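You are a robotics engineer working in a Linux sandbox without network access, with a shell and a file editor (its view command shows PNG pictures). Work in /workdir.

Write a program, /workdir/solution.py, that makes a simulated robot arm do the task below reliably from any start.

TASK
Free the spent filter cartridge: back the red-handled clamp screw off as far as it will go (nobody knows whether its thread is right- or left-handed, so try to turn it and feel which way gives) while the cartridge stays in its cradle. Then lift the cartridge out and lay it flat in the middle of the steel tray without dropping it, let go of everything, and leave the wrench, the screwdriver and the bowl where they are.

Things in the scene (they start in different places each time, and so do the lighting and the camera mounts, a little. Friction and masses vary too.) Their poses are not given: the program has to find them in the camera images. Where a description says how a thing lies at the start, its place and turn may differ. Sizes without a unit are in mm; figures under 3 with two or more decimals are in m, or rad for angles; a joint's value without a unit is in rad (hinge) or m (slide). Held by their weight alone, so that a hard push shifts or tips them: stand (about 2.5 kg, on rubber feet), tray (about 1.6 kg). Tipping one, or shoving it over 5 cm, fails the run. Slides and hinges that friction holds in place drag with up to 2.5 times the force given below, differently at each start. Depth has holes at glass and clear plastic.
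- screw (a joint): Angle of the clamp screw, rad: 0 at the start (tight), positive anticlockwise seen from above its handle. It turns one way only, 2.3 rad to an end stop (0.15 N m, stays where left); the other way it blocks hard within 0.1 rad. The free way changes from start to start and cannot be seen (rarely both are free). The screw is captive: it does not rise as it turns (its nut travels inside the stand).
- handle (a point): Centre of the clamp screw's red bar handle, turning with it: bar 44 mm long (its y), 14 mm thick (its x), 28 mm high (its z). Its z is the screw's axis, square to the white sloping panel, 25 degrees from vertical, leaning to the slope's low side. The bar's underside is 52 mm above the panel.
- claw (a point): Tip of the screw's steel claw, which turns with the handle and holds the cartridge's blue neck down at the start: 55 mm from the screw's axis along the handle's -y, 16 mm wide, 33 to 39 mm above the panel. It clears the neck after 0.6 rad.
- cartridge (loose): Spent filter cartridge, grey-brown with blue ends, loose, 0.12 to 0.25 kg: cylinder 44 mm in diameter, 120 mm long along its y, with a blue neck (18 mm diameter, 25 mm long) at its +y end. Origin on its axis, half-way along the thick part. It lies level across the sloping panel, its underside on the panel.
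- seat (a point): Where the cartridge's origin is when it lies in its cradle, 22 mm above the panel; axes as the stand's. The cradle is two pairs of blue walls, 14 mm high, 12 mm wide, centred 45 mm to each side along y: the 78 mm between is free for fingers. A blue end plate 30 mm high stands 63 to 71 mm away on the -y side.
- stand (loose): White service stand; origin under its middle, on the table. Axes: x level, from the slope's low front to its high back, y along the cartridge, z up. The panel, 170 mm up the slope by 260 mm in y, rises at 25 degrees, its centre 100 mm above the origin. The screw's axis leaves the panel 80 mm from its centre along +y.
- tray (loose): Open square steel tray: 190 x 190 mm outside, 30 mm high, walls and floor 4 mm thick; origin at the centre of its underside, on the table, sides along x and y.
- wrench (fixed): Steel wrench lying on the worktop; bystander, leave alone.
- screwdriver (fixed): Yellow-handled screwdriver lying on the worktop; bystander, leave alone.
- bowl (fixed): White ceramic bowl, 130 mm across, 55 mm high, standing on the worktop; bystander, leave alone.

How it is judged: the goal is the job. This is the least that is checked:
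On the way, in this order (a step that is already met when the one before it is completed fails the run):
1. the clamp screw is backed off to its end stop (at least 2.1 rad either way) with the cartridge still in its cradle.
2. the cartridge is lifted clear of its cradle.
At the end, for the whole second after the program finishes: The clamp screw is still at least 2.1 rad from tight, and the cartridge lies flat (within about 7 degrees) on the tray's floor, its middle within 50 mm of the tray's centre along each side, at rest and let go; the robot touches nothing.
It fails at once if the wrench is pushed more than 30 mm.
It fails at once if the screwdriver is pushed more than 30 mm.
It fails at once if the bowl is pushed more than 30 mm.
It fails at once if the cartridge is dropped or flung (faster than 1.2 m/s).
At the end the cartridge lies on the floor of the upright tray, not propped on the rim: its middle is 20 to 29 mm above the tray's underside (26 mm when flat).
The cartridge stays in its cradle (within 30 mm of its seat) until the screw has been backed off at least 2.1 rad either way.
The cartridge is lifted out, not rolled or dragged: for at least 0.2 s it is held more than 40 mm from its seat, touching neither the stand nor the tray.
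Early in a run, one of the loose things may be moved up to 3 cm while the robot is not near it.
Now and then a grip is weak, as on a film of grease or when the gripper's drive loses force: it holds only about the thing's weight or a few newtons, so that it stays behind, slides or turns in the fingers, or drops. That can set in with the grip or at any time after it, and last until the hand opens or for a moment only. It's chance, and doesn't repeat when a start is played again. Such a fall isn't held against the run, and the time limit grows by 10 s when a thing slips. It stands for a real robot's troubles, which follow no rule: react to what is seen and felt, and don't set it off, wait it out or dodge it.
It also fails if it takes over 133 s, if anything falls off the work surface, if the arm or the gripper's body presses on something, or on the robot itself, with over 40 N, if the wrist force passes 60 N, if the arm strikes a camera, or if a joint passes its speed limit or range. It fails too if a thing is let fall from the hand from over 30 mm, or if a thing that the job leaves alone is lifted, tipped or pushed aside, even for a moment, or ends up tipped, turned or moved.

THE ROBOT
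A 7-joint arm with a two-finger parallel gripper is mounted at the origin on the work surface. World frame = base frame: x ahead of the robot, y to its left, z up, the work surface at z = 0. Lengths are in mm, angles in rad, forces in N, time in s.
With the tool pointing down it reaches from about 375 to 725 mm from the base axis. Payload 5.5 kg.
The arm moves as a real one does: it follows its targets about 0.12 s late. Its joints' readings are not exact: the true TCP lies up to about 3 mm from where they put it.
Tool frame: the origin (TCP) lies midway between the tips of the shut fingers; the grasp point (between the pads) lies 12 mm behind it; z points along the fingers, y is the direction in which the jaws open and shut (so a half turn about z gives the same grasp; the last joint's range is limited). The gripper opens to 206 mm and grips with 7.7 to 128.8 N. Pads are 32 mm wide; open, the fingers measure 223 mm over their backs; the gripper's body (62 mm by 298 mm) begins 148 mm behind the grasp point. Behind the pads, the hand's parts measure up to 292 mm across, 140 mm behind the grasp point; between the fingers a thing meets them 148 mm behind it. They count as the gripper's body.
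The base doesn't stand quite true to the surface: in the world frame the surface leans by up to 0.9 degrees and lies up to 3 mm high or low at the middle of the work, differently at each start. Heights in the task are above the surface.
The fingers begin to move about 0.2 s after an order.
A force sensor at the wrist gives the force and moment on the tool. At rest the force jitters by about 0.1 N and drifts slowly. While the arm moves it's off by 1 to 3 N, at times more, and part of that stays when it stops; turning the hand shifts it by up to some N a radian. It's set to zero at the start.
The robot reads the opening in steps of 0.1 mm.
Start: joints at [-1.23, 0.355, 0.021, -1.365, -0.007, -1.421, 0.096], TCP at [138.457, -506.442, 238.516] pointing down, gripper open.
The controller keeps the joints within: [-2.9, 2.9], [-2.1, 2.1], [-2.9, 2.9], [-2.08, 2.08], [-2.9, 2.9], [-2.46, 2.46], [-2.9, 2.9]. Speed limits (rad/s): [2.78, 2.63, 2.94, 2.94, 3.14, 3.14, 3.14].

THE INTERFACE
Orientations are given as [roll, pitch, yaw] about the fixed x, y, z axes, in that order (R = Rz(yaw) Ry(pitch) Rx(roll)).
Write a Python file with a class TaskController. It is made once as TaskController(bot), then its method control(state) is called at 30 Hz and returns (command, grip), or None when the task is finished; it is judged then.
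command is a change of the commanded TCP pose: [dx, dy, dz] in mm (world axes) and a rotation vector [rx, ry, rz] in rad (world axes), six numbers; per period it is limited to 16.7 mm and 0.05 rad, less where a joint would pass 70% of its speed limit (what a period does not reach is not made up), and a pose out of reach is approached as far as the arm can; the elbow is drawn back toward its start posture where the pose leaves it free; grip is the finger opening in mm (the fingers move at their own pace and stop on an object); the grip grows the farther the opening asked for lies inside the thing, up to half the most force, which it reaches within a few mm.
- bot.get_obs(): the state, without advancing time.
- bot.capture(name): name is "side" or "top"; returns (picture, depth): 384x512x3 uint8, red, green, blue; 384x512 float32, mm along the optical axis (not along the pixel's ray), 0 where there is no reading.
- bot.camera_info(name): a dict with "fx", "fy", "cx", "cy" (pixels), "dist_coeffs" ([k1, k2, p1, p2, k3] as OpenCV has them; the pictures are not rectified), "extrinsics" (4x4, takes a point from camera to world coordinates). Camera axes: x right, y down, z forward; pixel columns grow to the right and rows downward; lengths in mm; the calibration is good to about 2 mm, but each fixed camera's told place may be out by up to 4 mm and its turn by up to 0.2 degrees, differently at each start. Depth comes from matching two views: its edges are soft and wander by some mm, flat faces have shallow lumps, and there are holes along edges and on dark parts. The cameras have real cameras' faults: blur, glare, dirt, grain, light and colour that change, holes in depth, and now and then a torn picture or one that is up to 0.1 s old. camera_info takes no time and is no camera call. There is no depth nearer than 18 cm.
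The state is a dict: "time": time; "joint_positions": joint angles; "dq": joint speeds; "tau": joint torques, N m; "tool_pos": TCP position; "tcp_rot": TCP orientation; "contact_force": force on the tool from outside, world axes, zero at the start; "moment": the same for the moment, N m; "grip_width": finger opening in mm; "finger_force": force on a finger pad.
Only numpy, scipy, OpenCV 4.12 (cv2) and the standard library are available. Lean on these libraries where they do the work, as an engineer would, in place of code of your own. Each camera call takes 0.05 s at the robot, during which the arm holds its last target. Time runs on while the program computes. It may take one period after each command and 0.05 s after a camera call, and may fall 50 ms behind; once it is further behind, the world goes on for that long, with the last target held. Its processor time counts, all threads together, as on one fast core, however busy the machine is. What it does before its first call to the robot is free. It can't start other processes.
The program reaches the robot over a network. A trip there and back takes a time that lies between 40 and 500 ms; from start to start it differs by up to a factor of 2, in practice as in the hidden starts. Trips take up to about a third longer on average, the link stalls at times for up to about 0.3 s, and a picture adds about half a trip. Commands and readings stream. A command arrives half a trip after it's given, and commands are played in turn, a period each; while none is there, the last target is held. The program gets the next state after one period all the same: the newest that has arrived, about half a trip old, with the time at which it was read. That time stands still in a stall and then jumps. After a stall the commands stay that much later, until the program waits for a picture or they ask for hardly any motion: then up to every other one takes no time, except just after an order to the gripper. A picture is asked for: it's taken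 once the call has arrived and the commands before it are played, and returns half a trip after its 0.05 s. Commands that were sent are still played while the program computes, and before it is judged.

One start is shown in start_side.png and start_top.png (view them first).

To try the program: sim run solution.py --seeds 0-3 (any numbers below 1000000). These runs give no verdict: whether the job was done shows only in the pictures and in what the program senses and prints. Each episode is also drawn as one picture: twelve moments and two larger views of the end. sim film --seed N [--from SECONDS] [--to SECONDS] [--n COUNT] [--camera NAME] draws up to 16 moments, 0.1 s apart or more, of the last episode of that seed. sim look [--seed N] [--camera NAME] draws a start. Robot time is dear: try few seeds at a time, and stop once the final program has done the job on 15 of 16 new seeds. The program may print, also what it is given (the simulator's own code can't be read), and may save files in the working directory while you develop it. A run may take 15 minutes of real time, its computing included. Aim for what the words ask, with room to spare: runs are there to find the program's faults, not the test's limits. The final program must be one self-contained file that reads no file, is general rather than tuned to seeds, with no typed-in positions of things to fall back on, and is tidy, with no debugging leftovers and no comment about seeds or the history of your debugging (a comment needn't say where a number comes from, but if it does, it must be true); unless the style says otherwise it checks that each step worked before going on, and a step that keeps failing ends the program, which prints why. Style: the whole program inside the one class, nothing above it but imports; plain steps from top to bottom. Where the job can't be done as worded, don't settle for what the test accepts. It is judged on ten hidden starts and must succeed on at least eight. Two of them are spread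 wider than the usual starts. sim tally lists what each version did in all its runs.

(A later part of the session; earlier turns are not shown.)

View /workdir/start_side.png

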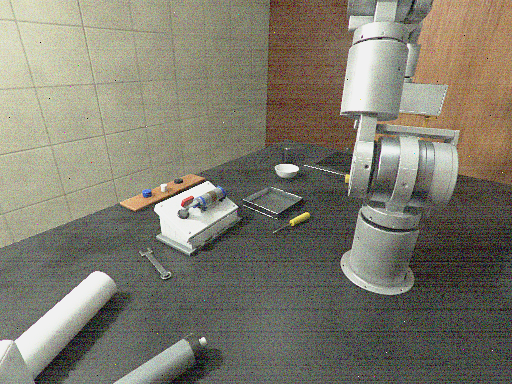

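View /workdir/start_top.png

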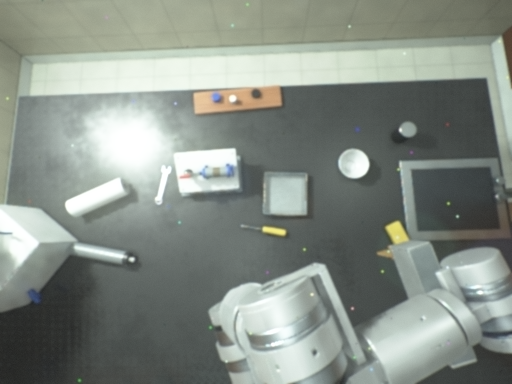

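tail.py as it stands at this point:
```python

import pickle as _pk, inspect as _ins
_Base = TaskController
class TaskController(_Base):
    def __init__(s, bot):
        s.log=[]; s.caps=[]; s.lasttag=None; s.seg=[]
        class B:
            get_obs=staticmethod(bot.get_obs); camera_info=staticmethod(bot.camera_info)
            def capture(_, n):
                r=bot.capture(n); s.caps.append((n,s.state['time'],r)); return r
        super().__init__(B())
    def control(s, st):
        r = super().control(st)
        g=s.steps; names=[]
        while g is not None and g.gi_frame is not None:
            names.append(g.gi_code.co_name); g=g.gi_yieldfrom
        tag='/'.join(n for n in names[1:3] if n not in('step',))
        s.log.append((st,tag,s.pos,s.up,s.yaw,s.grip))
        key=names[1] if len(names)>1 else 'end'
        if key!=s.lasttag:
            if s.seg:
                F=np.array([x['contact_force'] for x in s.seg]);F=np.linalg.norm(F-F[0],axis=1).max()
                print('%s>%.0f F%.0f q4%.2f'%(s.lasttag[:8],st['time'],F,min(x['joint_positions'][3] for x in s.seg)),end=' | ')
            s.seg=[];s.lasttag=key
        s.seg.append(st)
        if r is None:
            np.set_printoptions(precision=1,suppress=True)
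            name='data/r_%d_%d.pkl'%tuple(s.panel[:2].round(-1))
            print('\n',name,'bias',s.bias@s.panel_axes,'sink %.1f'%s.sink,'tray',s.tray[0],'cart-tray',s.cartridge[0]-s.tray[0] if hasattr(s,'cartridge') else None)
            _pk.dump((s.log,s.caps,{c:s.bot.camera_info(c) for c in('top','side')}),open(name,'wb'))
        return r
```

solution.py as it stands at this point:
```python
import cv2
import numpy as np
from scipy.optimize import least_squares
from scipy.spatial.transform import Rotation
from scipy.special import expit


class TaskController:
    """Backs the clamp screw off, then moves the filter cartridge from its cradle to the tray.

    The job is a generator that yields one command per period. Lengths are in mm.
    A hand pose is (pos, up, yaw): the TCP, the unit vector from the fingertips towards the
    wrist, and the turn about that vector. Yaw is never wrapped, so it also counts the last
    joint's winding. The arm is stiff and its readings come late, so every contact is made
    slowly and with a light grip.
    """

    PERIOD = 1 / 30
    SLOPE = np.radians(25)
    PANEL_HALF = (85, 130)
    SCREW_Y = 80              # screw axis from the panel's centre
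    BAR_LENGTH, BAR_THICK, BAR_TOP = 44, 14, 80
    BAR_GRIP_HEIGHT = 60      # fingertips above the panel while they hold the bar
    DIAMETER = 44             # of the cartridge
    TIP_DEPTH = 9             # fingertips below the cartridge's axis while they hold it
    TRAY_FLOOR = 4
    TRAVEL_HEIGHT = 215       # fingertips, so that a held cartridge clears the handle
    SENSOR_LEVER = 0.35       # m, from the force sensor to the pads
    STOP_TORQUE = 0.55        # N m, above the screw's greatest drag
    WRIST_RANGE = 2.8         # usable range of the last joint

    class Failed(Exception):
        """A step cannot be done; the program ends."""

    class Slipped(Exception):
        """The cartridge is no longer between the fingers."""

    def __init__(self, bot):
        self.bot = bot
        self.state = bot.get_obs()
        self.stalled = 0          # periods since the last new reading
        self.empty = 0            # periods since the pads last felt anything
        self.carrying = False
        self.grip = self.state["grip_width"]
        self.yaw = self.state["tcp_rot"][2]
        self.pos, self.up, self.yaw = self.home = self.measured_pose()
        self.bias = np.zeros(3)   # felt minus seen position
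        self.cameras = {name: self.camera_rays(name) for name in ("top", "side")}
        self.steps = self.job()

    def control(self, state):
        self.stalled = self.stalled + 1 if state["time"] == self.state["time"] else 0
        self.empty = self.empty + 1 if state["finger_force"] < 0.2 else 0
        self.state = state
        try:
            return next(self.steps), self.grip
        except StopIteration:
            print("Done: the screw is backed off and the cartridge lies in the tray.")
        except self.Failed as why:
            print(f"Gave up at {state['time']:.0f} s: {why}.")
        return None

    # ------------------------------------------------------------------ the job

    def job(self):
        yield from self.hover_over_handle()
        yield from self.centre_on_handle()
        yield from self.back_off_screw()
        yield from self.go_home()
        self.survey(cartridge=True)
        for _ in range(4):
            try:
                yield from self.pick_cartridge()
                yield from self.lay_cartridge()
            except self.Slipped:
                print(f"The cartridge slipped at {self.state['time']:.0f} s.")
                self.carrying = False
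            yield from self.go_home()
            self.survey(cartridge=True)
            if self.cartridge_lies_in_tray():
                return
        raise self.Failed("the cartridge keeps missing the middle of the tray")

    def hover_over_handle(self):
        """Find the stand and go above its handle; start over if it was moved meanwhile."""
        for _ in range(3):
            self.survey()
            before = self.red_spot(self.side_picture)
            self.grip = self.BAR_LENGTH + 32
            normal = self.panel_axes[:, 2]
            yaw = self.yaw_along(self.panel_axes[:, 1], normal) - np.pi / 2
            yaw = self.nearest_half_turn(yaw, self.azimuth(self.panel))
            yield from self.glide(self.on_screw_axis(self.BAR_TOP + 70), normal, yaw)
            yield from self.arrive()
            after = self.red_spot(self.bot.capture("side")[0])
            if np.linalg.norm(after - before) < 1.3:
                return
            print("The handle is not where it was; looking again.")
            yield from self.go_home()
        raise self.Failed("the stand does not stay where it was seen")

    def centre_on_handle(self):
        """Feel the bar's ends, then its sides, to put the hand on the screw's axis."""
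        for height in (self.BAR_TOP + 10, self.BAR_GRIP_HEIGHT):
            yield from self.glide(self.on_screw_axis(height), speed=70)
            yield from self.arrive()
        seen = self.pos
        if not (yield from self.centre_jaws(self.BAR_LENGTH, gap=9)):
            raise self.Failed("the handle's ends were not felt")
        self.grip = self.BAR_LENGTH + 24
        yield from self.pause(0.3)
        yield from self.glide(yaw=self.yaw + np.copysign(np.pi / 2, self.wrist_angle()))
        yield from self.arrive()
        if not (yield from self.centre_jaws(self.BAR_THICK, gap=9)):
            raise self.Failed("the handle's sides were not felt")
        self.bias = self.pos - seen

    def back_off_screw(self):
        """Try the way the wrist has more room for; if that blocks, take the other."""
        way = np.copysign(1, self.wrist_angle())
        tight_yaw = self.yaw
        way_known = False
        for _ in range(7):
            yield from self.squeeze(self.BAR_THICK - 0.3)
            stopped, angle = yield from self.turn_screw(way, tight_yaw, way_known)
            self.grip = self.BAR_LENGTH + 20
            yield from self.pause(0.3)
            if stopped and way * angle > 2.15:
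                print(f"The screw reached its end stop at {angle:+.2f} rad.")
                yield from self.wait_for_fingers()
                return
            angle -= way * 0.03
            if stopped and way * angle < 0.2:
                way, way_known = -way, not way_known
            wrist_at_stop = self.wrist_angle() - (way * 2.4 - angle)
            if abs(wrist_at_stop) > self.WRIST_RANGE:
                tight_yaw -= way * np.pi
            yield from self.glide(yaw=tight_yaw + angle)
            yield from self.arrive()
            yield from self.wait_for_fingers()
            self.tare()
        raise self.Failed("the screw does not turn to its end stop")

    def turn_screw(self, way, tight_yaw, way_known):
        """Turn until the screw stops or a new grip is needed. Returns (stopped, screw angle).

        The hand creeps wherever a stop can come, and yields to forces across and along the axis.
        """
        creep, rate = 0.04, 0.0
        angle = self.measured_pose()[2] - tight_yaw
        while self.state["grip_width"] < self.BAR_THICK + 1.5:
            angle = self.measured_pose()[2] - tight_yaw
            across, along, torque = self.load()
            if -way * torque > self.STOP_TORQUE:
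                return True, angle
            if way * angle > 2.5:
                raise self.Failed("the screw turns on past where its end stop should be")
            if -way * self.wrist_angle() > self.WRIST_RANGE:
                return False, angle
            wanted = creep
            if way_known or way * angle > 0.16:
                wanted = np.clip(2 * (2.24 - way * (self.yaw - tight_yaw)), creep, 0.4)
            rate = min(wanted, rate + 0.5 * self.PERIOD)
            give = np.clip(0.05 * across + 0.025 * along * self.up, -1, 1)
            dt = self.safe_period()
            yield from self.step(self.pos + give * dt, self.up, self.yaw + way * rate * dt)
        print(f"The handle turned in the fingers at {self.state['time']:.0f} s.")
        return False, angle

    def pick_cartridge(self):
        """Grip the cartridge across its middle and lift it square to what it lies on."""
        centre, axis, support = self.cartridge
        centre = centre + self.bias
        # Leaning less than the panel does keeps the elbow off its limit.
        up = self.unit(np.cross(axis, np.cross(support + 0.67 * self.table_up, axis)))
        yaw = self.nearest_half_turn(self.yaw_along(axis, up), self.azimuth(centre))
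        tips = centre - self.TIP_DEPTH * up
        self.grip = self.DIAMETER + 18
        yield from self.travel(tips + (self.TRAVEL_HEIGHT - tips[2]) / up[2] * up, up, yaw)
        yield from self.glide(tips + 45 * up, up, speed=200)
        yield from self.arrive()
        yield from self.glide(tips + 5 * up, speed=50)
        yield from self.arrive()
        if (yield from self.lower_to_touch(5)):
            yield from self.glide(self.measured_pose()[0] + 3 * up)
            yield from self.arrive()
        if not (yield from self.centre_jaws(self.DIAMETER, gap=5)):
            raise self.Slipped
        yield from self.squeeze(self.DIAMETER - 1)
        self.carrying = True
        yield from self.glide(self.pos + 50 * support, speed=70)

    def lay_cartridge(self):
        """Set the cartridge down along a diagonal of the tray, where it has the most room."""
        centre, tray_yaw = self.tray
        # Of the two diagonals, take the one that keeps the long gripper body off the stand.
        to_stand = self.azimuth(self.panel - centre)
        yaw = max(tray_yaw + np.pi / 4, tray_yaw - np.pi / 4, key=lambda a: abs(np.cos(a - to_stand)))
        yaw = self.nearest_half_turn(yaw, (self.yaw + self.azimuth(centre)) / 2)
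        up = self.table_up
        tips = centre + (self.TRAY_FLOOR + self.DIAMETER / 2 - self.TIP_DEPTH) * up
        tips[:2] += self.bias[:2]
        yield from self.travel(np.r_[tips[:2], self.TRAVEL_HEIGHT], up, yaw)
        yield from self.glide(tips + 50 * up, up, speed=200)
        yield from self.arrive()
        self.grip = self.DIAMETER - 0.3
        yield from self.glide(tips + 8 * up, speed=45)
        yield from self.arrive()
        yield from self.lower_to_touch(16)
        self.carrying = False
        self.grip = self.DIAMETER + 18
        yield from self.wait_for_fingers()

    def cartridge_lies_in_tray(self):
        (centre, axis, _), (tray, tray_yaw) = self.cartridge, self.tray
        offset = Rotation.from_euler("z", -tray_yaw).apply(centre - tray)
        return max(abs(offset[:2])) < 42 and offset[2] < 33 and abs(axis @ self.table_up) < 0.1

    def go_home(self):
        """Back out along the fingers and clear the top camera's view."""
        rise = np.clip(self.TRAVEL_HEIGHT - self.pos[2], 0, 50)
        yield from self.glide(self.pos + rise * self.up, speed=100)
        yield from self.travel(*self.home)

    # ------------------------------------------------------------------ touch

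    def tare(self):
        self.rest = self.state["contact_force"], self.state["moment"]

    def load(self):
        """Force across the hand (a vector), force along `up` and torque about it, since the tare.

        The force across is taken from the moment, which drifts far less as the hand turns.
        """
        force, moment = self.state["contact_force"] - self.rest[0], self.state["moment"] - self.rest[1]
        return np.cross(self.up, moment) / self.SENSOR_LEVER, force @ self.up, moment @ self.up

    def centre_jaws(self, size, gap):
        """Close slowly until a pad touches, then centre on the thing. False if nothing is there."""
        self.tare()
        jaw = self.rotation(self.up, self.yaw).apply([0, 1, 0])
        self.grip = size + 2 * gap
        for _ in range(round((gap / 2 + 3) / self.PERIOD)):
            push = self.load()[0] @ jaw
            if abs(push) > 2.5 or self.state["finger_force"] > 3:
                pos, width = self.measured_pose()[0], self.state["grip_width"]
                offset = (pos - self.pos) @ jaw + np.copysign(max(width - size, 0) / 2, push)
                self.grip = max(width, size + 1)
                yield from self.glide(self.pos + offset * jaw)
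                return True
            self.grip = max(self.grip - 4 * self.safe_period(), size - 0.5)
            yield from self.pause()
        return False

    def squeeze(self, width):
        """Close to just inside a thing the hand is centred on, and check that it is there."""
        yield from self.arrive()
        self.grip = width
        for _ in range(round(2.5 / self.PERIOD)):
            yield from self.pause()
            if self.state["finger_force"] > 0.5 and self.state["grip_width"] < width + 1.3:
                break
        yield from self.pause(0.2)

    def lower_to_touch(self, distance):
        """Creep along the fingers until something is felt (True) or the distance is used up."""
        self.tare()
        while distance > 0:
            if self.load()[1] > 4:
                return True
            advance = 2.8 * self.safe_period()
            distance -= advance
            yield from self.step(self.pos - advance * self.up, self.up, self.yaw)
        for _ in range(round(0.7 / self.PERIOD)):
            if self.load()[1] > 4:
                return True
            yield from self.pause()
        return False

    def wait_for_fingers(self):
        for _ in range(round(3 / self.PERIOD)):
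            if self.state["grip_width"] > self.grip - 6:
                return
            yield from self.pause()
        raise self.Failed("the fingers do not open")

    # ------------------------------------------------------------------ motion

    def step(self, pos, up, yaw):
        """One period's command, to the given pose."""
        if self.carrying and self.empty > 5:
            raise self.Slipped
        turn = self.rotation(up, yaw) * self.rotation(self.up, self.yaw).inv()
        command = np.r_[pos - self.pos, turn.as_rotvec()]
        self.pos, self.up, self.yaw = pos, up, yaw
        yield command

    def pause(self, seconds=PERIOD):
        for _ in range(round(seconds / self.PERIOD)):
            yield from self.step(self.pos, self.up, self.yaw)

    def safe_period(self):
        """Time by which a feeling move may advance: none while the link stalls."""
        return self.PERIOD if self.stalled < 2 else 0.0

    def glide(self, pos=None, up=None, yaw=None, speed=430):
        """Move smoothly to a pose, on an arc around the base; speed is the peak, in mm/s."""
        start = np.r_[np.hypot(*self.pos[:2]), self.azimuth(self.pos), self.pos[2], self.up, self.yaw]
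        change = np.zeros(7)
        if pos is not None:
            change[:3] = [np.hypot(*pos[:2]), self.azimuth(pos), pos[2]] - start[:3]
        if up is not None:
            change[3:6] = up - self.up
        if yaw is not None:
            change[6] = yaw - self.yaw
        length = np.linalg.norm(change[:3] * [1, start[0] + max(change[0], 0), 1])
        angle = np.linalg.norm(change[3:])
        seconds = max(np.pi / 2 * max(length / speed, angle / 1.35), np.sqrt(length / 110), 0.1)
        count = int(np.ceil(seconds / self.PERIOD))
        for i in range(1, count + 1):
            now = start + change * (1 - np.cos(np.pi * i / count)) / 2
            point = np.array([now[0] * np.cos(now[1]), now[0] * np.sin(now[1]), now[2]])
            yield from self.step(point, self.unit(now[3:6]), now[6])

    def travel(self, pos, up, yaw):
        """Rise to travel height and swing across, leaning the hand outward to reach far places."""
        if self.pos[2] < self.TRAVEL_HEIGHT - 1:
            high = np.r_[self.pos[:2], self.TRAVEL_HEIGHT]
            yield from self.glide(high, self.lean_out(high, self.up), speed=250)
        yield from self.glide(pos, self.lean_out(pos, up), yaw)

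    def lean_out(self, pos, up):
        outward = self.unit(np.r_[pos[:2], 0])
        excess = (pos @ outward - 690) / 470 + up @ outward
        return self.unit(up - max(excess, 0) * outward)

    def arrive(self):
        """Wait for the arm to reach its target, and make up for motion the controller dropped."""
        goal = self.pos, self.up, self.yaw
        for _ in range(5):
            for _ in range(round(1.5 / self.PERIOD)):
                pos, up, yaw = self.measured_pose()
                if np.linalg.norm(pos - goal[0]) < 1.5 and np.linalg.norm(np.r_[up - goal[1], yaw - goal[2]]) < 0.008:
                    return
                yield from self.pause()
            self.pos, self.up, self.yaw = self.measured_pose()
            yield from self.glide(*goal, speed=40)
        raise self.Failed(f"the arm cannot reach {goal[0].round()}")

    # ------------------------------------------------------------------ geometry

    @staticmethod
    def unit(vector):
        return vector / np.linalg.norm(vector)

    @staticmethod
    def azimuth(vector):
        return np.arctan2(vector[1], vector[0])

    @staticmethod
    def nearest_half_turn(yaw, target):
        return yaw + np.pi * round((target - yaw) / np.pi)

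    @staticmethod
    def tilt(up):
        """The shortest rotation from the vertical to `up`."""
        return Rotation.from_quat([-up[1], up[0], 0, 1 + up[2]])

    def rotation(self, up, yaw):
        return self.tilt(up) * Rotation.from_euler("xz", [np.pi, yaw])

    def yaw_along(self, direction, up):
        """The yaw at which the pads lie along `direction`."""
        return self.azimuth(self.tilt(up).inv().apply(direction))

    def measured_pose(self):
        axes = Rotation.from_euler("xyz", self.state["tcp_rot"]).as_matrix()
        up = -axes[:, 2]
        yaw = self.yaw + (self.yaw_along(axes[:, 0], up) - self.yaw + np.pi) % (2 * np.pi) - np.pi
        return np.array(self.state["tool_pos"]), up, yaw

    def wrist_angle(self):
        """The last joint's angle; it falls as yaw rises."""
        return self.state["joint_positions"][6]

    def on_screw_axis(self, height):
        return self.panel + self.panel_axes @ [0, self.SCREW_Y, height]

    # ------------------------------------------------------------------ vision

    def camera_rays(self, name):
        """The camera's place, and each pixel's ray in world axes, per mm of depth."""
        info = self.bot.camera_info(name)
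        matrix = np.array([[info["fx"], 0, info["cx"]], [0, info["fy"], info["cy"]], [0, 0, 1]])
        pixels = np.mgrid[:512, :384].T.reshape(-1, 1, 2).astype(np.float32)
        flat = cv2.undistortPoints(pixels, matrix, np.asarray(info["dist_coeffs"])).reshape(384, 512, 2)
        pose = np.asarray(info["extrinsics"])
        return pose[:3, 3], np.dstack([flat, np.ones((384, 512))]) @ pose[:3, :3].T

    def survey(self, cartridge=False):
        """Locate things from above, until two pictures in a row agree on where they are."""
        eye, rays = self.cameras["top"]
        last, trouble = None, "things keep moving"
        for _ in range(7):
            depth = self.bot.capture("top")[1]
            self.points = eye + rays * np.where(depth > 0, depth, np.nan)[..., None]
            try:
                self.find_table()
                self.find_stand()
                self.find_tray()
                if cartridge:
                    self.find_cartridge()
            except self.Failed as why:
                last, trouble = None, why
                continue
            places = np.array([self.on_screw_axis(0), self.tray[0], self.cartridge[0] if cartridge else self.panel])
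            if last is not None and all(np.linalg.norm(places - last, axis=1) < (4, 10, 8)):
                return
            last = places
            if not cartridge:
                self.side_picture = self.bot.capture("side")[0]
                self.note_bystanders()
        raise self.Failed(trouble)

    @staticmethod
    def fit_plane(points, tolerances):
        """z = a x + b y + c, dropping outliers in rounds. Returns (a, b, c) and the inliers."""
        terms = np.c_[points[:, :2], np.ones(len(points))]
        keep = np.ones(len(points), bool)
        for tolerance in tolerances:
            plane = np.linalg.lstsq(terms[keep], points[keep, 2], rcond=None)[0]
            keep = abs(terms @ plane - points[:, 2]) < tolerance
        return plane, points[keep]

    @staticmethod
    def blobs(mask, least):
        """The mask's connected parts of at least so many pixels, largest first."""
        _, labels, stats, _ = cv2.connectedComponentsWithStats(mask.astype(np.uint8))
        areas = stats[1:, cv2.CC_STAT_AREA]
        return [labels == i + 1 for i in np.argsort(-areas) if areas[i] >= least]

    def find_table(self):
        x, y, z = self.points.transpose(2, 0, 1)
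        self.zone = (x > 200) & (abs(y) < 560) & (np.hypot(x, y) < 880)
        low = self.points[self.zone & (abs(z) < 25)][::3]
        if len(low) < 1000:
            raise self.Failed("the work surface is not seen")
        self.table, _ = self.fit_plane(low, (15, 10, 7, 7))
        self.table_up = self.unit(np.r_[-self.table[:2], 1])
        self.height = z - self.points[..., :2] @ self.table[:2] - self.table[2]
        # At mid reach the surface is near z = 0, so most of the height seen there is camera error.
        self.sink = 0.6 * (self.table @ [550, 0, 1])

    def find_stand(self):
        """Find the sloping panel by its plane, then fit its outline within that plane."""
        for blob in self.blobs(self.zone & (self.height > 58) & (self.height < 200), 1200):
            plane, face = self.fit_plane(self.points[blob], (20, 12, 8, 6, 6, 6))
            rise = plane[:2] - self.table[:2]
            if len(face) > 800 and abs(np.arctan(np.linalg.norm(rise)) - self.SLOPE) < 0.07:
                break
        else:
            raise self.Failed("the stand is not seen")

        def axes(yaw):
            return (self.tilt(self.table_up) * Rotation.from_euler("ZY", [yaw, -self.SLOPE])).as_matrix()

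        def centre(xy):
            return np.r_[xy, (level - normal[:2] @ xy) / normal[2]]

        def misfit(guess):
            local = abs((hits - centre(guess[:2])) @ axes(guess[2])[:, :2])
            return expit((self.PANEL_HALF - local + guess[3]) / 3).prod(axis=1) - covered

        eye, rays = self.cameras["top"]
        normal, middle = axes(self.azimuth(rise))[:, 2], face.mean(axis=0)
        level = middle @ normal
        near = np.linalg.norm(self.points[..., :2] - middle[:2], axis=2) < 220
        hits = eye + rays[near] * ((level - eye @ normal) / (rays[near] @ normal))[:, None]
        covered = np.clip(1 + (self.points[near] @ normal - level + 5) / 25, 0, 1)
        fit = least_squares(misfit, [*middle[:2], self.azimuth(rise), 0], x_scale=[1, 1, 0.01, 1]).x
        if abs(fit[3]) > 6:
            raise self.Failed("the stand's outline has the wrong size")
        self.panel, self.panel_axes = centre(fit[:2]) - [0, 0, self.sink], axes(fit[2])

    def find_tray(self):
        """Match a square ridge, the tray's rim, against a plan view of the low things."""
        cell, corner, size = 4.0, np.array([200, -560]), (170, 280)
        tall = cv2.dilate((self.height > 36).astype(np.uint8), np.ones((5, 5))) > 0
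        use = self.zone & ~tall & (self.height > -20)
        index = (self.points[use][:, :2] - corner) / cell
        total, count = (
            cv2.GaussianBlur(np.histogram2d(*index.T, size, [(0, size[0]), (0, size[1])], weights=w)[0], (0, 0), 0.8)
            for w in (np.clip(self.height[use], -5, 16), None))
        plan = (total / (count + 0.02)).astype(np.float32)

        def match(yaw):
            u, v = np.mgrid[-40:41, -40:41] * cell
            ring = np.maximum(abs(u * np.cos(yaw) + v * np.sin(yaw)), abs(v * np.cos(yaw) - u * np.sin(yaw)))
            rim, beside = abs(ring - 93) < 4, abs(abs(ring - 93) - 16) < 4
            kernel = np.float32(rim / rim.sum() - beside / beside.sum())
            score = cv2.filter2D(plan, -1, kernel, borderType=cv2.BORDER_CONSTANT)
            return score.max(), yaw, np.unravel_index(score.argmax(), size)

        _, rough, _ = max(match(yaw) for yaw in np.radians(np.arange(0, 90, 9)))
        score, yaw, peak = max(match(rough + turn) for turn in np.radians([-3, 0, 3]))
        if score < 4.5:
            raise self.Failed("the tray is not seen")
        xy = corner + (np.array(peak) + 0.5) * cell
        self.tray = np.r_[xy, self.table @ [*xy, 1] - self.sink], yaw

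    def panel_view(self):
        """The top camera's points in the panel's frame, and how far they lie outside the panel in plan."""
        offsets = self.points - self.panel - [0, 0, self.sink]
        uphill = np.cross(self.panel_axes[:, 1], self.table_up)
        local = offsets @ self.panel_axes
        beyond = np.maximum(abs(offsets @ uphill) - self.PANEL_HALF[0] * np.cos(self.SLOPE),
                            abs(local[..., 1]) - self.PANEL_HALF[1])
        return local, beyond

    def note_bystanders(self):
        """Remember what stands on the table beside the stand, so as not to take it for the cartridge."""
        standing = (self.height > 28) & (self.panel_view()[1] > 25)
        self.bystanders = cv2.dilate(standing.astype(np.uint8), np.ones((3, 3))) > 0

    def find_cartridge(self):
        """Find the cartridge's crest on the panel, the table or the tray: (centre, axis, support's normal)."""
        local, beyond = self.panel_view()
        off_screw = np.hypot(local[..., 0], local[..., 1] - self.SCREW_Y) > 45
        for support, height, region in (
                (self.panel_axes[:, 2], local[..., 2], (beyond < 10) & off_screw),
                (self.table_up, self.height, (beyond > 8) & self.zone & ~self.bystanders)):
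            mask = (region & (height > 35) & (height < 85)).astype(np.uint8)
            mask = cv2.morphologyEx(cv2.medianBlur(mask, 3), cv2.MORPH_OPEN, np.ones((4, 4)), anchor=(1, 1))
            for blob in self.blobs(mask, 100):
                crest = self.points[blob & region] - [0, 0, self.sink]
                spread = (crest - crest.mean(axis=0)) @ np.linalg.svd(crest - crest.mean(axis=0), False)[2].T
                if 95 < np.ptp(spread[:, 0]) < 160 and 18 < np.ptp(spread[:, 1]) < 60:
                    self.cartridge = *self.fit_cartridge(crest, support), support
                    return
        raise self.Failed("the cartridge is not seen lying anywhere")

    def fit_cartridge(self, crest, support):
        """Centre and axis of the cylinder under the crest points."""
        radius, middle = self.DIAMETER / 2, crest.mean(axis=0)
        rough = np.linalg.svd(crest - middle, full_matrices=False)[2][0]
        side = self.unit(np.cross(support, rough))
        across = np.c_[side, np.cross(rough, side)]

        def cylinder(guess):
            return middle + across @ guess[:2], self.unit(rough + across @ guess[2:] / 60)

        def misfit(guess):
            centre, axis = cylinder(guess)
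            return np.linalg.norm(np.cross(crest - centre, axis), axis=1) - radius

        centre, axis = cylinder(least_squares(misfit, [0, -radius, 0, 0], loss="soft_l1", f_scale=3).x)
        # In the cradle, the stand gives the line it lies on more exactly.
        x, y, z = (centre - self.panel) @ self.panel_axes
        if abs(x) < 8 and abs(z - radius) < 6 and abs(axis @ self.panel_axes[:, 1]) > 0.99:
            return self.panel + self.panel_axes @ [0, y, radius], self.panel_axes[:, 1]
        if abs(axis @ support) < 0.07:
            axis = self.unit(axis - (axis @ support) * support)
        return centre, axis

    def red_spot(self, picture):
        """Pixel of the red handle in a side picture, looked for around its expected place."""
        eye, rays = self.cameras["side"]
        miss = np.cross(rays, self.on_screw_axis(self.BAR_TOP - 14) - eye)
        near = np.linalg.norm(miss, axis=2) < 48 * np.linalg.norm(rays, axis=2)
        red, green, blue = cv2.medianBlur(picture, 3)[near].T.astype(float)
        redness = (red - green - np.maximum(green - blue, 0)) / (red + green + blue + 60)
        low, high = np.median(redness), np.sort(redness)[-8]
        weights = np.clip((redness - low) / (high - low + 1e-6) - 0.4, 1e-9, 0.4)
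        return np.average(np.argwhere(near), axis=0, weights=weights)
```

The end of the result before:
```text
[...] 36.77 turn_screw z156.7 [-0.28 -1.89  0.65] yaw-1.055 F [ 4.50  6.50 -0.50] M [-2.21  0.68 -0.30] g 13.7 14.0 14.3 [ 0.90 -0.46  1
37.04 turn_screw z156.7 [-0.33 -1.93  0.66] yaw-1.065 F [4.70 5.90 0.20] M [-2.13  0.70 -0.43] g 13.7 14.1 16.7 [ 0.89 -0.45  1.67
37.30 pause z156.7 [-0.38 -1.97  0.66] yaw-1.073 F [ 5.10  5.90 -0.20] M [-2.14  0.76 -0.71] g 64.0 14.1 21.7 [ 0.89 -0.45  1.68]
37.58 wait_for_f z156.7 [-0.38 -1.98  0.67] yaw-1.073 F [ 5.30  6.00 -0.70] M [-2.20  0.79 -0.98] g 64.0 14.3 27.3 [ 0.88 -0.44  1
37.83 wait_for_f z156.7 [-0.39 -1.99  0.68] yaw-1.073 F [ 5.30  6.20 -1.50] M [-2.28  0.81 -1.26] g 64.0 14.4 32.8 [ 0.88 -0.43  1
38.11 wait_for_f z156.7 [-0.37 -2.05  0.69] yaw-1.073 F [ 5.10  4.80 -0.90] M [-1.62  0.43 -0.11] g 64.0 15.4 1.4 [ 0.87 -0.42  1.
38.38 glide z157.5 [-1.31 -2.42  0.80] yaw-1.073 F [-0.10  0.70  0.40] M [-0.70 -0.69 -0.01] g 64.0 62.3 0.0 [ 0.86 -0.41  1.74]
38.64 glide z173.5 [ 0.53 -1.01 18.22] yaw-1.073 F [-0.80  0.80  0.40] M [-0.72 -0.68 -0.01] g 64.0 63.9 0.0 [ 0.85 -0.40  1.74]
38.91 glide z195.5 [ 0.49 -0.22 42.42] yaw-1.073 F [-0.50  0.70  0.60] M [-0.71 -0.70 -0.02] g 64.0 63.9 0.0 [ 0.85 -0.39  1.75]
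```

```bash
cd /workdir; python3 - <<'E'
s=open('solution.py').read()
def rep(a,b):
    global s
    assert s.count(a)==1,a
    s=s.replace(a,b)
def body(start,end,new):
    global s
    a=s.index(start);b=s.index(end,a);s=s[:a]+new+s[b:]
rep("STOP_TORQUE = 0.55        # N m, above the screw's greatest drag","STOP_TORQUE = 0.62        # N m, above the screw's greatest drag plus sensor drift")
rep("    TRAY_FLOOR = 4\n","    TRAY_FLOOR, TRAY_RIM, TRAY_HALF = 4, 30, 93   # half-width to the middle of the wall\n")
s=s.replace("ring - 93","ring - self.TRAY_HALF")
rep('''        for _ in range(3):
            self.survey()
            before''','''        earlier = np.inf
        for _ in range(3):
            self.survey()
            confirmed = np.linalg.norm(self.panel - earlier) < 3
            earlier = self.panel
            before''')
rep("if np.linalg.norm(after - before) < 1.3:","if confirmed or np.linalg.norm(after - before) < 1.3:")
rep("0.05 * across + 0.025 * along * self.up, -1, 1)","0.08 * across + 0.03 * along * self.up, -1.5, 1.5)")
rep('''            yield from self.squeeze(self.BAR_THICK - 0.3)
''','''            yield from self.squeeze(self.BAR_THICK, 0.3)
            if self.empty > 5:
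                raise self.Failed("the handle is not between the fingers")
''')
body("    def squeeze(","    def lower_to_touch",'''    def squeeze(self, size, inside):
        """Close on a thing the hand is centred on; the farther inside it, the firmer the grip."""
        self.grip = size - inside
        yield from self.pause(0.9)
        for _ in range(round(1.5 / self.PERIOD)):
            if self.state["grip_width"] < size + 0.6:
                break
            yield from self.pause()
        yield from self.pause(0.25)

''')
rep('''                yield from self.glide(self.pos + offset * jaw)
''','''                yield from self.glide(self.pos + offset * jaw)
                yield from self.pause(0.2)
''')
rep('''        self.grip = self.BAR_LENGTH + 24
        yield from self.pause(0.3)
''','''        self.grip = self.BAR_LENGTH + 24
        yield from self.pause(0.3)
''')
body("    def pick_cartridge(","    def lay_cartridge",'''    def pick_cartridge(self):
        """Grip the cartridge across its thick part and lift it square to what it lies on."""
        centre, axis, support = self.cartridge
        # Leaning less than the panel does, and outward near the base, keeps the elbow off its limit.
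        outward = np.clip((420 - np.hypot(*centre[:2])) / 470, 0, 0.25) * self.unit(centre * [1, 1, 0])
        lean = self.unit(support + 0.67 * self.table_up) + outward
        up = self.unit(lean - (lean @ axis) * axis)
        yaw = self.nearest_half_turn(self.yaw_along(axis, up), self.azimuth(centre))
        hand = self.rotation(up, yaw).as_matrix()
        self.off_centre = self.free_place_to_grip(centre, hand)
        tips = centre + self.bias + hand @ [self.off_centre, 0, self.TIP_DEPTH]

        self.grip = self.DIAMETER + 18
        yield from self.travel(np.r_[tips[:2] + 60 * up[:2], self.TRAVEL_HEIGHT], up, yaw)
        yield from self.glide(tips + 50 * up, up, speed=200)
        yield from self.arrive()
        yield from self.glide(tips + 5 * up, speed=50)
        yield from self.arrive()
        if (yield from self.lower_to_touch(5)):
            yield from self.glide(self.measured_pose()[0] + 3 * up)
            yield from self.arrive()
        if not (yield from self.centre_jaws(self.DIAMETER, gap=6)):
            raise self.Slipped
        for _ in range(3):
            yield from self.squeeze(self.DIAMETER, 1)
            if self.state["finger_force"] > 10:
                break
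            print(f"The grip feels weak at {self.state['time']:.0f} s; gripping again.")
            self.grip = self.DIAMETER + 18
            yield from self.wait_for_fingers()
        else:
            raise self.Slipped
        self.carrying = True
        yield from self.glide(self.pos + 50 * support, speed=70)

    def free_place_to_grip(self, centre, hand):
        """How far along the cartridge to grip so that the hand meets nothing beside it."""
        if self.cartridge[2] @ self.table_up < 0.99:
            return 0    # on the panel, where the cradle leaves its middle free
        tray, tray_yaw = self.tray
        wall = [(along, self.TRAY_HALF, self.TRAY_RIM) for along in np.arange(-self.TRAY_HALF, self.TRAY_HALF, 0.5)]
        rim = [tray + Rotation.from_euler("z", tray_yaw + k * np.pi / 2).apply(wall) for k in range(4)]
        x, y, z = ((np.vstack([self.points[self.zone], *rim]) - centre) @ hand).T
        by_fingers = (abs(abs(y) - 37) < 6) & (z < self.TIP_DEPTH + 1)
        by_body = (abs(y) < 155) & (z < -130) & (z > -200)
        for shift in (0, 15, -15, 30, -30):
            if np.sum(by_fingers & (abs(x - shift) < 20) | by_body & (abs(x - shift) < 40)) < 10:
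                return shift
        raise self.Failed("the cartridge lies where there is no room for the fingers")

''')
rep("(self.yaw + self.azimuth(centre)) / 2","self.azimuth(centre)")
rep('''        tips = centre + (self.TRAY_FLOOR + self.DIAMETER / 2 - self.TIP_DEPTH) * up
        tips[:2] += self.bias[:2]
''','''        height = self.TRAY_FLOOR + self.DIAMETER / 2 - self.TIP_DEPTH
        tips = centre + self.bias * [1, 1, 0] + self.rotation(up, yaw).apply([self.off_centre, 0, -height])
''')
rep("        self.grip = self.DIAMETER - 0.3\n","        self.grip = self.DIAMETER - 0.5    # light, so that the pads give way at touchdown\n")
open('solution.py','w').write(s)
t=open('tail.py').read()
t=t.replace("    def control(s, st):","""    def red_spot(s,p):
        r=super().red_spot(p);print('red',r.round(1),end=' ');return r
    def survey(s,cartridge=False):
        n=len(s.caps);super().survey(cartridge);print('[S%d'%(len(s.caps)-n),s.panel[:2].round(1),'%.1f]'%np.degrees(s.azimuth(s.panel_axes[:,0])),end=' ')
    def lower_to_touch(s,d):
        z=s.pos[2];r=yield from super().lower_to_touch(d);print('touch',r,'%.1f'%(z-s.state['tool_pos'][2]),'ff%.0f'%s.state['finger_force'],end=' ');return r
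    def control(s, st):""")
t=t.replace("""print('%s>%.0f F%.0f q4%.2f'%(s.lasttag[:8],st['time'],F,min(x['joint_positions'][3] for x in s.seg)),end=' | ')""","""print('%s>%.0f F%.0f'%(s.lasttag[:5],st['time'],F),end=' | ')""")
open('tail.py','w').write(t)
E
cat solution.py tail.py > dev.py; sim run dev.py --seeds 3-10 | grep -v drawn
```

```text
seed 3: ran (88.93 s, 1.12 s of it while the program computed)
  peaks (forces smoothed over 0.04 s; joint_speed as a share of its limit): {'wrist_N': 26.29, 'joint_speed': 0.38}
  printed:
    [S3 [ 634.2 -201.6] -16.7] red [159.9 240.8] red [159.8 240.7] hover>6 F3 | centr>24 F8 | The screw reached its end stop at +2.32 rad.
    back_>45 F18 | [S2 [ 633.3 -202.1] -16.6] go_ho>49 F2 | touch False 3.9 ff0 pick_>65 F10 | touch True 6.6 ff12 lay_c>75 F30 | Gave up at 82 s: the cartridge is not seen lying anywhere.
    go_ho>82 F3 | 
     data/r_630_-200.pkl bias [-0.7  1.2 -0. ] sink -3.4 tray [650.  250.   -0.5] cart-tray [-1.6  4.  25.3]
seed 4: ran (82.03 s, 0.78 s of it while the program computed)
  peaks (forces smoothed over 0.04 s; joint_speed as a share of its limit): {'wrist_N': 21.02, 'joint_speed': 0.39}
  printed:
    [S3 [579.5 169.3] -7.9] red [198.8 186.5] red [198.8 186.3] hover>6 F7 | centr>22 F9 | The screw reached its end stop at +2.32 rad.
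    back_>42 F24 | [S2 [578.3 168.8] -7.4] go_ho>48 F5 | touch False 4.4 ff0 pick_>64 F7 | touch True 6.9 ff12 lay_c>75 F23 | [S2 [578.6 166.8] -7.1] Done: the screw is backed off and the cartridge lies in the tray.
    go_ho>79 F3 | 
     data/r_580_170.pkl bias [ 4.   0.9 -0. ] sink -0.4 tray [ 622.  -250.    -0.5] cart-tray [-3.2  9.8 23.4]
seed 5: ran (74.49 s, 0.97 s of it while the program computed)
  peaks (forces smoothed over 0.04 s; joint_speed as a share of its limit): {'wrist_N': 22.32, 'joint_speed': 0.37}
  printed:
    [S3 [ 630.2 -290.8] -17.1] red [160.8 250.9] red [160.9 250.9] hover>5 F3 | centr>20 F9 | The screw reached its end stop at +2.33 rad.
    back_>36 F18 | [S2 [ 629.2 -291.3] -16.9] go_ho>40 F3 | touch False 4.3 ff0 pick_>54 F10 | touch True 7.5 ff12 lay_c>65 F25 | [S5 [ 628.9 -291.4] -16.3] Done: the screw is backed off and the cartridge lies in the tray.
    go_ho>70 F4 | 
     data/r_630_-290.pkl bias [ 2.7 -1.3  0. ] sink -0.7 tray [598.  122.    1.1] cart-tray [ 6.8 -6.4 24.4]
seed 6: ran (83.07 s, 0.72 s of it while the program computed)
  peaks (forces smoothed over 0.04 s; joint_speed as a share of its limit): {'wrist_N': 19.06, 'joint_speed': 0.4}
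  printed:
    [S3 [575.  137.3] 11.9] red [193.7 203.6] red [193.6 203.6] hover>6 F4 | centr>22 F9 | The screw reached its end stop at +2.32 rad.
    back_>44 F27 | [S2 [574.5 134.8] 11.5] go_ho>49 F5 | touch False 4.5 ff0 pick_>65 F3 | touch True 7.9 ff12 lay_c>75 F20 | [S2 [574.2 134.4] 11.5] Done: the screw is backed off and the cartridge lies in the tray.
    go_ho>80 F3 | 
     data/r_570_130.pkl bias [ 2.3 -1.9 -0. ] sink -0.7 tray [ 646.  -154.    -1.4] cart-tray [ 1.1  0.7 24.3]
seed 7: ran (83.59 s, 0.57 s of it while the program computed)
  peaks (forces smoothed over 0.04 s; joint_speed as a share of its limit): {'wrist_N': 26.6, 'joint_speed': 0.53}
  printed:
    [S3 [ 594.9 -149.5] -23.3] red [166.5 235.1] red [166.5 235.1] hover>5 F3 | centr>22 F8 | The screw reached its end stop at +2.33 rad.
    back_>44 F27 | [S2 [ 593.2 -149.2] -22.5] go_ho>48 F4 | touch False 4.5 ff0 pick_>65 F7 | touch True 7.4 ff12 lay_c>75 F28 | [S2 [ 593.2 -149.1] -22.1] Done: the screw is backed off and the cartridge lies in the tray.
    go_ho>80 F2 | 
     data/r_590_-150.pkl bias [ 3.3  0.7 -0. ] sink 2.4 tray [538.  146.    3.1] cart-tray [-0.9  2.6 23.6]
seed 8: ran (86.06 s, 0.58 s of it while the program computed)
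  peaks (forces smoothed over 0.04 s; joint_speed as a share of its limit): {'wrist_N': 25.9, 'joint_speed': 0.41}
  printed:
    [S3 [537.   97.5] -2.8] red [197.2 214.7] red [197.2 214.6] hover>6 F4 | centr>23 F8 | The screw reached its end stop at +2.32 rad.
    back_>44 F22 | [S2 [536.4  97.6] -2.3] go_ho>48 F5 | touch False 4.5 ff0 pick_>66 F7 | touch True 8.4 ff12 lay_c>78 F27 | [S2 [536.9  97.8] -2.2] Done: the screw is backed off and the cartridge lies in the tray.
    go_ho>83 F3 | 
     data/r_540_100.pkl bias [ 1.   2.9 -0. ] sink 0.5 tray [ 542.  -202.     0.9] cart-tray [-1.6 -0.1 24.3]
seed 9: ran (76.58 s, 0.76 s of it while the program computed)
  peaks (forces smoothed over 0.04 s; joint_speed as a share of its limit): {'wrist_N': 19.94, 'joint_speed': 0.42}
  printed:
    [S3 [ 522.3 -171.7] 10.4] red [174.3 271.3] red [174.3 271.4] hover>5 F4 | centr>20 F12 | The screw reached its end stop at +2.32 rad.
    back_>35 F19 | [S2 [ 522. -170.] 10.7] go_ho>39 F4 | touch False 4.6 ff0 pick_>55 F4 | touch True 9.7 ff12 lay_c>67 F23 | [S2 [ 522.  -171.4] 10.6] Done: the screw is backed off and the cartridge lies in the tray.
    go_ho>73 F4 | 
     data/r_520_-170.pkl bias [-5.5 -3.1  0. ] sink 1.0 tray [658.  238.   -1.8] cart-tray [ 6.3  8.4 24.1]
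seed 10: ran (72.2 s, 0.58 s of it while the program computed)
  peaks (forces smoothed over 0.04 s; joint_speed as a share of its limit): {'wrist_N': 14.62, 'joint_speed': 0.4}
  printed:
    [S3 [561.6  61.8] -31.7] red [186.8 205.4] red [186.9 205.4] hover>5 F2 | centr>20 F8 | The screw reached its end stop at -2.33 rad.
    back_>36 F20 | [S2 [561.7  62.5] -32.4] go_ho>40 F3 | touch False 4.4 ff0 pick_>56 F5 | touch True 5.5 ff12 lay_c>65 F17 | [S2 [561.9  62.6] -32.3] Done: the screw is backed off and the cartridge lies in the tray.
    go_ho>70 F3 | 
     data/r_560_60.pkl bias [3.9 1.8 0. ] sink -0.1 tray [ 678.  -242.    -3.7] cart-tray [-2.7  1.3 24.7]
8 run
```

```bash
cd /workdir; cat > off2.py <<'E'
import numpy as np,pickle,glob,sys,cv2
from solution import TaskController as T
np.set_printoptions(precision=1,suppress=True,linewidth=200)
class Bot:
    def __init__(s,L,info): s.L=L;s.info=info
    def get_obs(s): return s.L[0][0]
    def camera_info(s,c): return s.info[c]
tiles=[]
for f in sys.argv[1:]:
    L,caps,info=pickle.load(open(f,'rb'));c=T(Bot(L,info));eye,rays=c.cameras['top'];first=True;print(f)
    for n,t,(im,dep) in caps:
        if n!='top':continue
        c.points=eye+rays*np.where(dep>0,dep,np.nan)[...,None]
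        try:
            c.find_table();c.find_stand();c.find_tray()
            if first:c.note_bystanders();first=False
            if t>20:
                c.find_cartridge();print('  %.0f'%t,c.panel,c.tray[0],c.cartridge[0],np.degrees(c.cartridge[1]))
        except T.Failed as e: print('  %.0f'%t,e)
        if t>60:
            r=np.linalg.norm(c.points[...,:2]-c.tray[0][:2],axis=2);v,u=np.unravel_index(np.nanargmin(r),r.shape)
            h=cv2.applyColorMap(np.clip(np.nan_to_num(c.height)*4.5,0,255).astype(np.uint8),cv2.COLORMAP_TURBO);h[dep==0]=0;h[c.bystanders]=255
            tiles.append(cv2.resize(np.vstack([a[v-30:v+30,u-30:u+30] for a in(im[...,::-1],h)]),None,fx=4,fy=4,interpolation=0))
cv2.imwrite('a.png',np.hstack(tiles[:7]))
E
python3 off2.py data/r_630_-200.pkl data/r_630_-290.pkl
```

View /workdir/a.png

```text
data/r_630_-200.pkl
  49 [ 633.  -203.2   99.2] [650.  250.   -0.5] [ 612.1 -242.   118.8] [15.6 55.1  0.3]
  49 [ 633.3 -202.1   99.5] [650.  250.   -0.4] [ 611.2 -243.1  119.1] [16.2 54.9  0.3]
  82 the cartridge is not seen lying anywhere
  82 the cartridge is not seen lying anywhere
  82 the cartridge is not seen lying anywhere
  82 the cartridge is not seen lying anywhere
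  82 the cartridge is not seen lying anywhere
  82 the cartridge is not seen lying anywhere
  82 [ 633.4 -202.7   99.2] [650.  250.   -0.5] [648.4 254.   24.7] [-36.7  44.   -0.5]
data/r_630_-290.pkl
  40 [ 628.8 -291.5   95.3] [598.  122.    1.1] [ 609.2 -324.4  114.8] [16.6 54.8  0.7]
  40 [ 629.2 -291.3   95.3] [598. 122.   1.] [ 609.3 -325.8  114.8] [16.4 54.9  0.7]
  70 [ 629.4 -290.9   95.5] [598.  122.    0.9] [601.7 119.3  24.6] [-32.1  47.5   0.6]
  70 the cartridge is not seen lying anywhere
  70 the cartridge is not seen lying anywhere
  70 [ 629.5 -290.4   95.4] [598.  122.    1.1] [604.  120.2  26.1] [-32.9  46.9   0.6]
  70 [ 628.9 -291.4   95.1] [598.  122.    1.1] [604.8 115.6  25.5] [-29.9  48.8   0.6]
```

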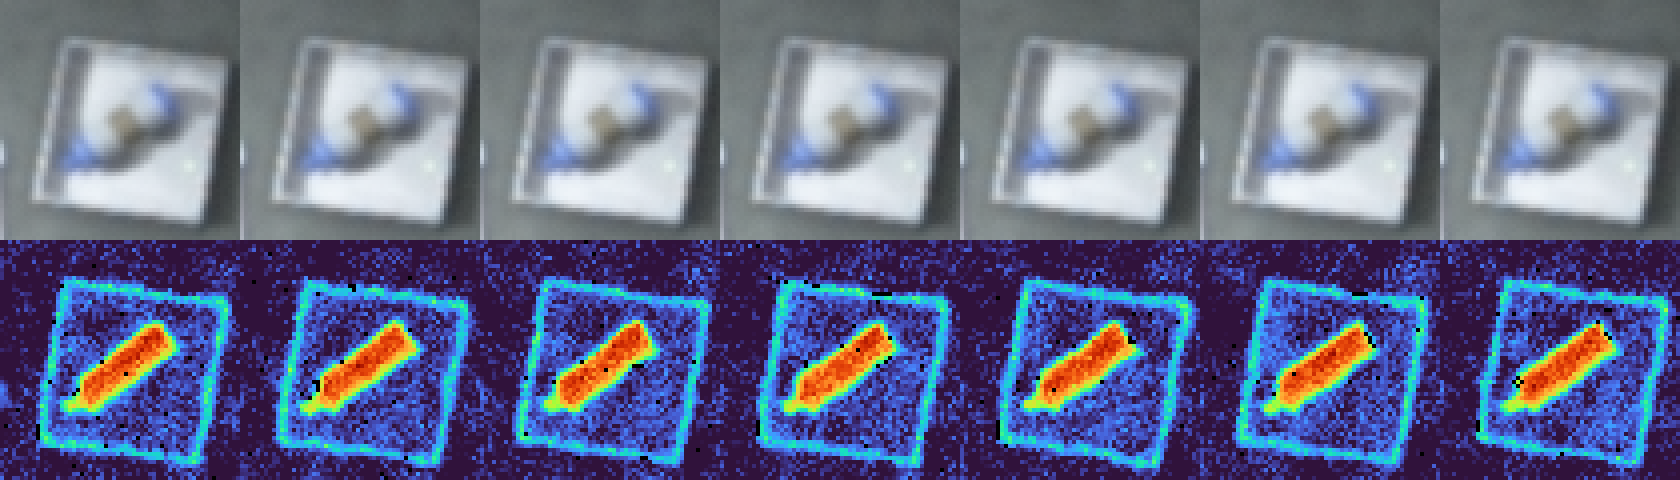

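```bash
cd /workdir; python3 - <<'E'
s=open('solution.py').read()
def rep(a,b):
    global s
    assert s.count(a)==1,a
    s=s.replace(a,b)
rep("for support, height, region in (","for support, height, least, region in (")
rep("local[..., 2], (beyond < 10)","local[..., 2], 35, (beyond < 10)")
rep("self.height, (beyond > 8)","self.height, 31, (beyond > 8)")
rep("(height > 35) & (height < 85)","(height > least) & (height < 85)")
rep("np.ones((4, 4)), anchor=(1, 1))","np.ones((3, 3)))")
rep("self.blobs(mask, 100)","self.blobs(mask, 80)")
rep("95 < np.ptp(spread[:, 0]) < 160","90 < np.ptp(spread[:, 0]) < 160")
open('solution.py','w').write(s)
E
sed 's/^                if 90 < np.ptp/                print("   ",blob.sum(),np.ptp(spread,axis=0)[:2],end="")\n&/' solution.py > /tmp/solution.py; sed 's/c.panel,c.tray\[0\],c.cartridge\[0\],np.degrees(c.cartridge\[1\])/(c.cartridge[0]-c.panel)@c.panel_axes if t<60 else c.cartridge[0]-c.tray[0]/' off2.py > /tmp/off2.py; python3 /tmp/off2.py data/r_*.pkl
```

```text
data/r_510_80.pkl
    199 [110.3  31. ]  49 [ -0.  -39.1  22. ]
    205 [113.3  32.6]  49 [  0.  -42.1  22. ]
    237 [130.9  42.5]  81 [ 0.2 -0.5 24. ]
    221 [129.8  38.6]  81 [ 4.5 -1.9 23.3]
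data/r_520_-170.pkl
    205 [120.6  33.3]  39 [ -0.  -41.3  22. ]
    206 [117.   33.9]  39 [  0.  -43.1  22. ]
    200 [122.8  37.2]  73 [-1.1  1.6 23.7]
    213 [125.5  40.2]  73 [ 2.4  1.5 23.6]
data/r_540_100.pkl
    191 [112.6  32.1]  48 [  0.  -42.5  22. ]
    188 [112.7  33.2]  48 [ -0.  -48.6  22. ]
    219 [128.7  37.7]  83 [-1.2 -0.3 23.7]
    199 [122.5  38.4]  83 [-0.7  0.3 24.1]
data/r_560_60.pkl
    191 [117.5  32.8]  40 [ -0.  -46.2  22. ]
    204 [124.5  34.8]  40 [ -0.  -45.5  22. ]
    204 [126.5  40.5]  70 [-3.7  4.8 23.9]
    210 [123.1  40.3]  70 [-2.1  1.9 24.3]
data/r_570_130.pkl
    212 [112.   35.3]  49 [ -0.  -47.1  22. ]
    213 [114.7  35.1]  49 [  0.  -45.4  22. ]
    220 [130.6  38.5]  80 [ 4.2 -1.4 25.4]
    214 [130.8  39.4]  80 [ 2.6  0.7 23.8]
data/r_580_170.pkl
    180 [114.2  32.7]  48 [  0. -48.  22.]
    199 [122.4  33.1]  48 [ -0.  -45.6  22. ]
    216 [128.1  39.2]  79 [-2.9  8.9 24. ]
    208 [129.7  38.5]  79 [-0.9  8.4 23.1]
data/r_590_-150.pkl
    206 [111.6  34.7]  48 [ -0.  -43.9  22. ]
    217 [114.6  35.9]  48 [  0.  -44.6  22. ]
    239 [122.8  43.9]  80 [-2.5  1.3 23.2]
    246 [126.5  46. ]  80 [-2.1  1.5 23.6]
data/r_600_60.pkl
    180 [115.6  30.5]  43 [  0.  -42.4  22. ]
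    175 [113.4  33.8]  43 [  0.  -44.8  22. ]
    223 [124.5  40.4]  73 [-1.7  1.  23.7]
    226 [124.8  39.5]  73 [-2.9 -1.3 25.2]
data/r_630_-100.pkl
    203 [119.9  33.4]  41 [ -0.  -45.9  22. ]
    206 [120.8  35.9]  41 [  0.  -46.9  22. ]
    227 [119.8  42.9]  72 [-2.8  1.  24.7]
    223 [128.9  39.7]  72 [-7.5 -1.7 25. ]
data/r_630_-200.pkl
    177 [122.9  30.9]  49 [  0.  -47.8  22. ]
    180 [120.2  30.7]  49 [ -0.  -50.2  22. ]
    208 [125.3  38.1]  82 [ 1.1  2.5 24.9]
    205 [122.4  37.4]  82 [ 0.4  2.2 24.7]
    211 [124.9  39.9]  82 [-0.4  3.5 25. ]
    216 [126.5  38.6]  82 [-2.3  3.6 24.3]
    205 [120.3  40.5]  82 [ 0.3  1.9 25.3]
    202 [120.1  41.4]  82 [-0.5  3.  25. ]
    200 [122.6  41.3]  82 [-0.6  3.  25.1]
data/r_630_-290.pkl
    192 [118.1  33.9]  40 [  0.  -41.6  22. ]
    197 [117.1  35.5]  40 [  0.  -43.1  22. ]
    194 [125.5  38.8]  70 [ 5.8 -4.4 23.6]
    206 [123.7  41.3]  70 [ 6.1 -3.7 24.8]
    197 [123.5  41.4]  70 [ 5.4 -4.4 24.3]
    205 [120.9  41.4]  70 [ 6.5 -2.8 25.1]
    211 [120.7  38.9]  70 [ 7.2 -6.4 24.4]
```

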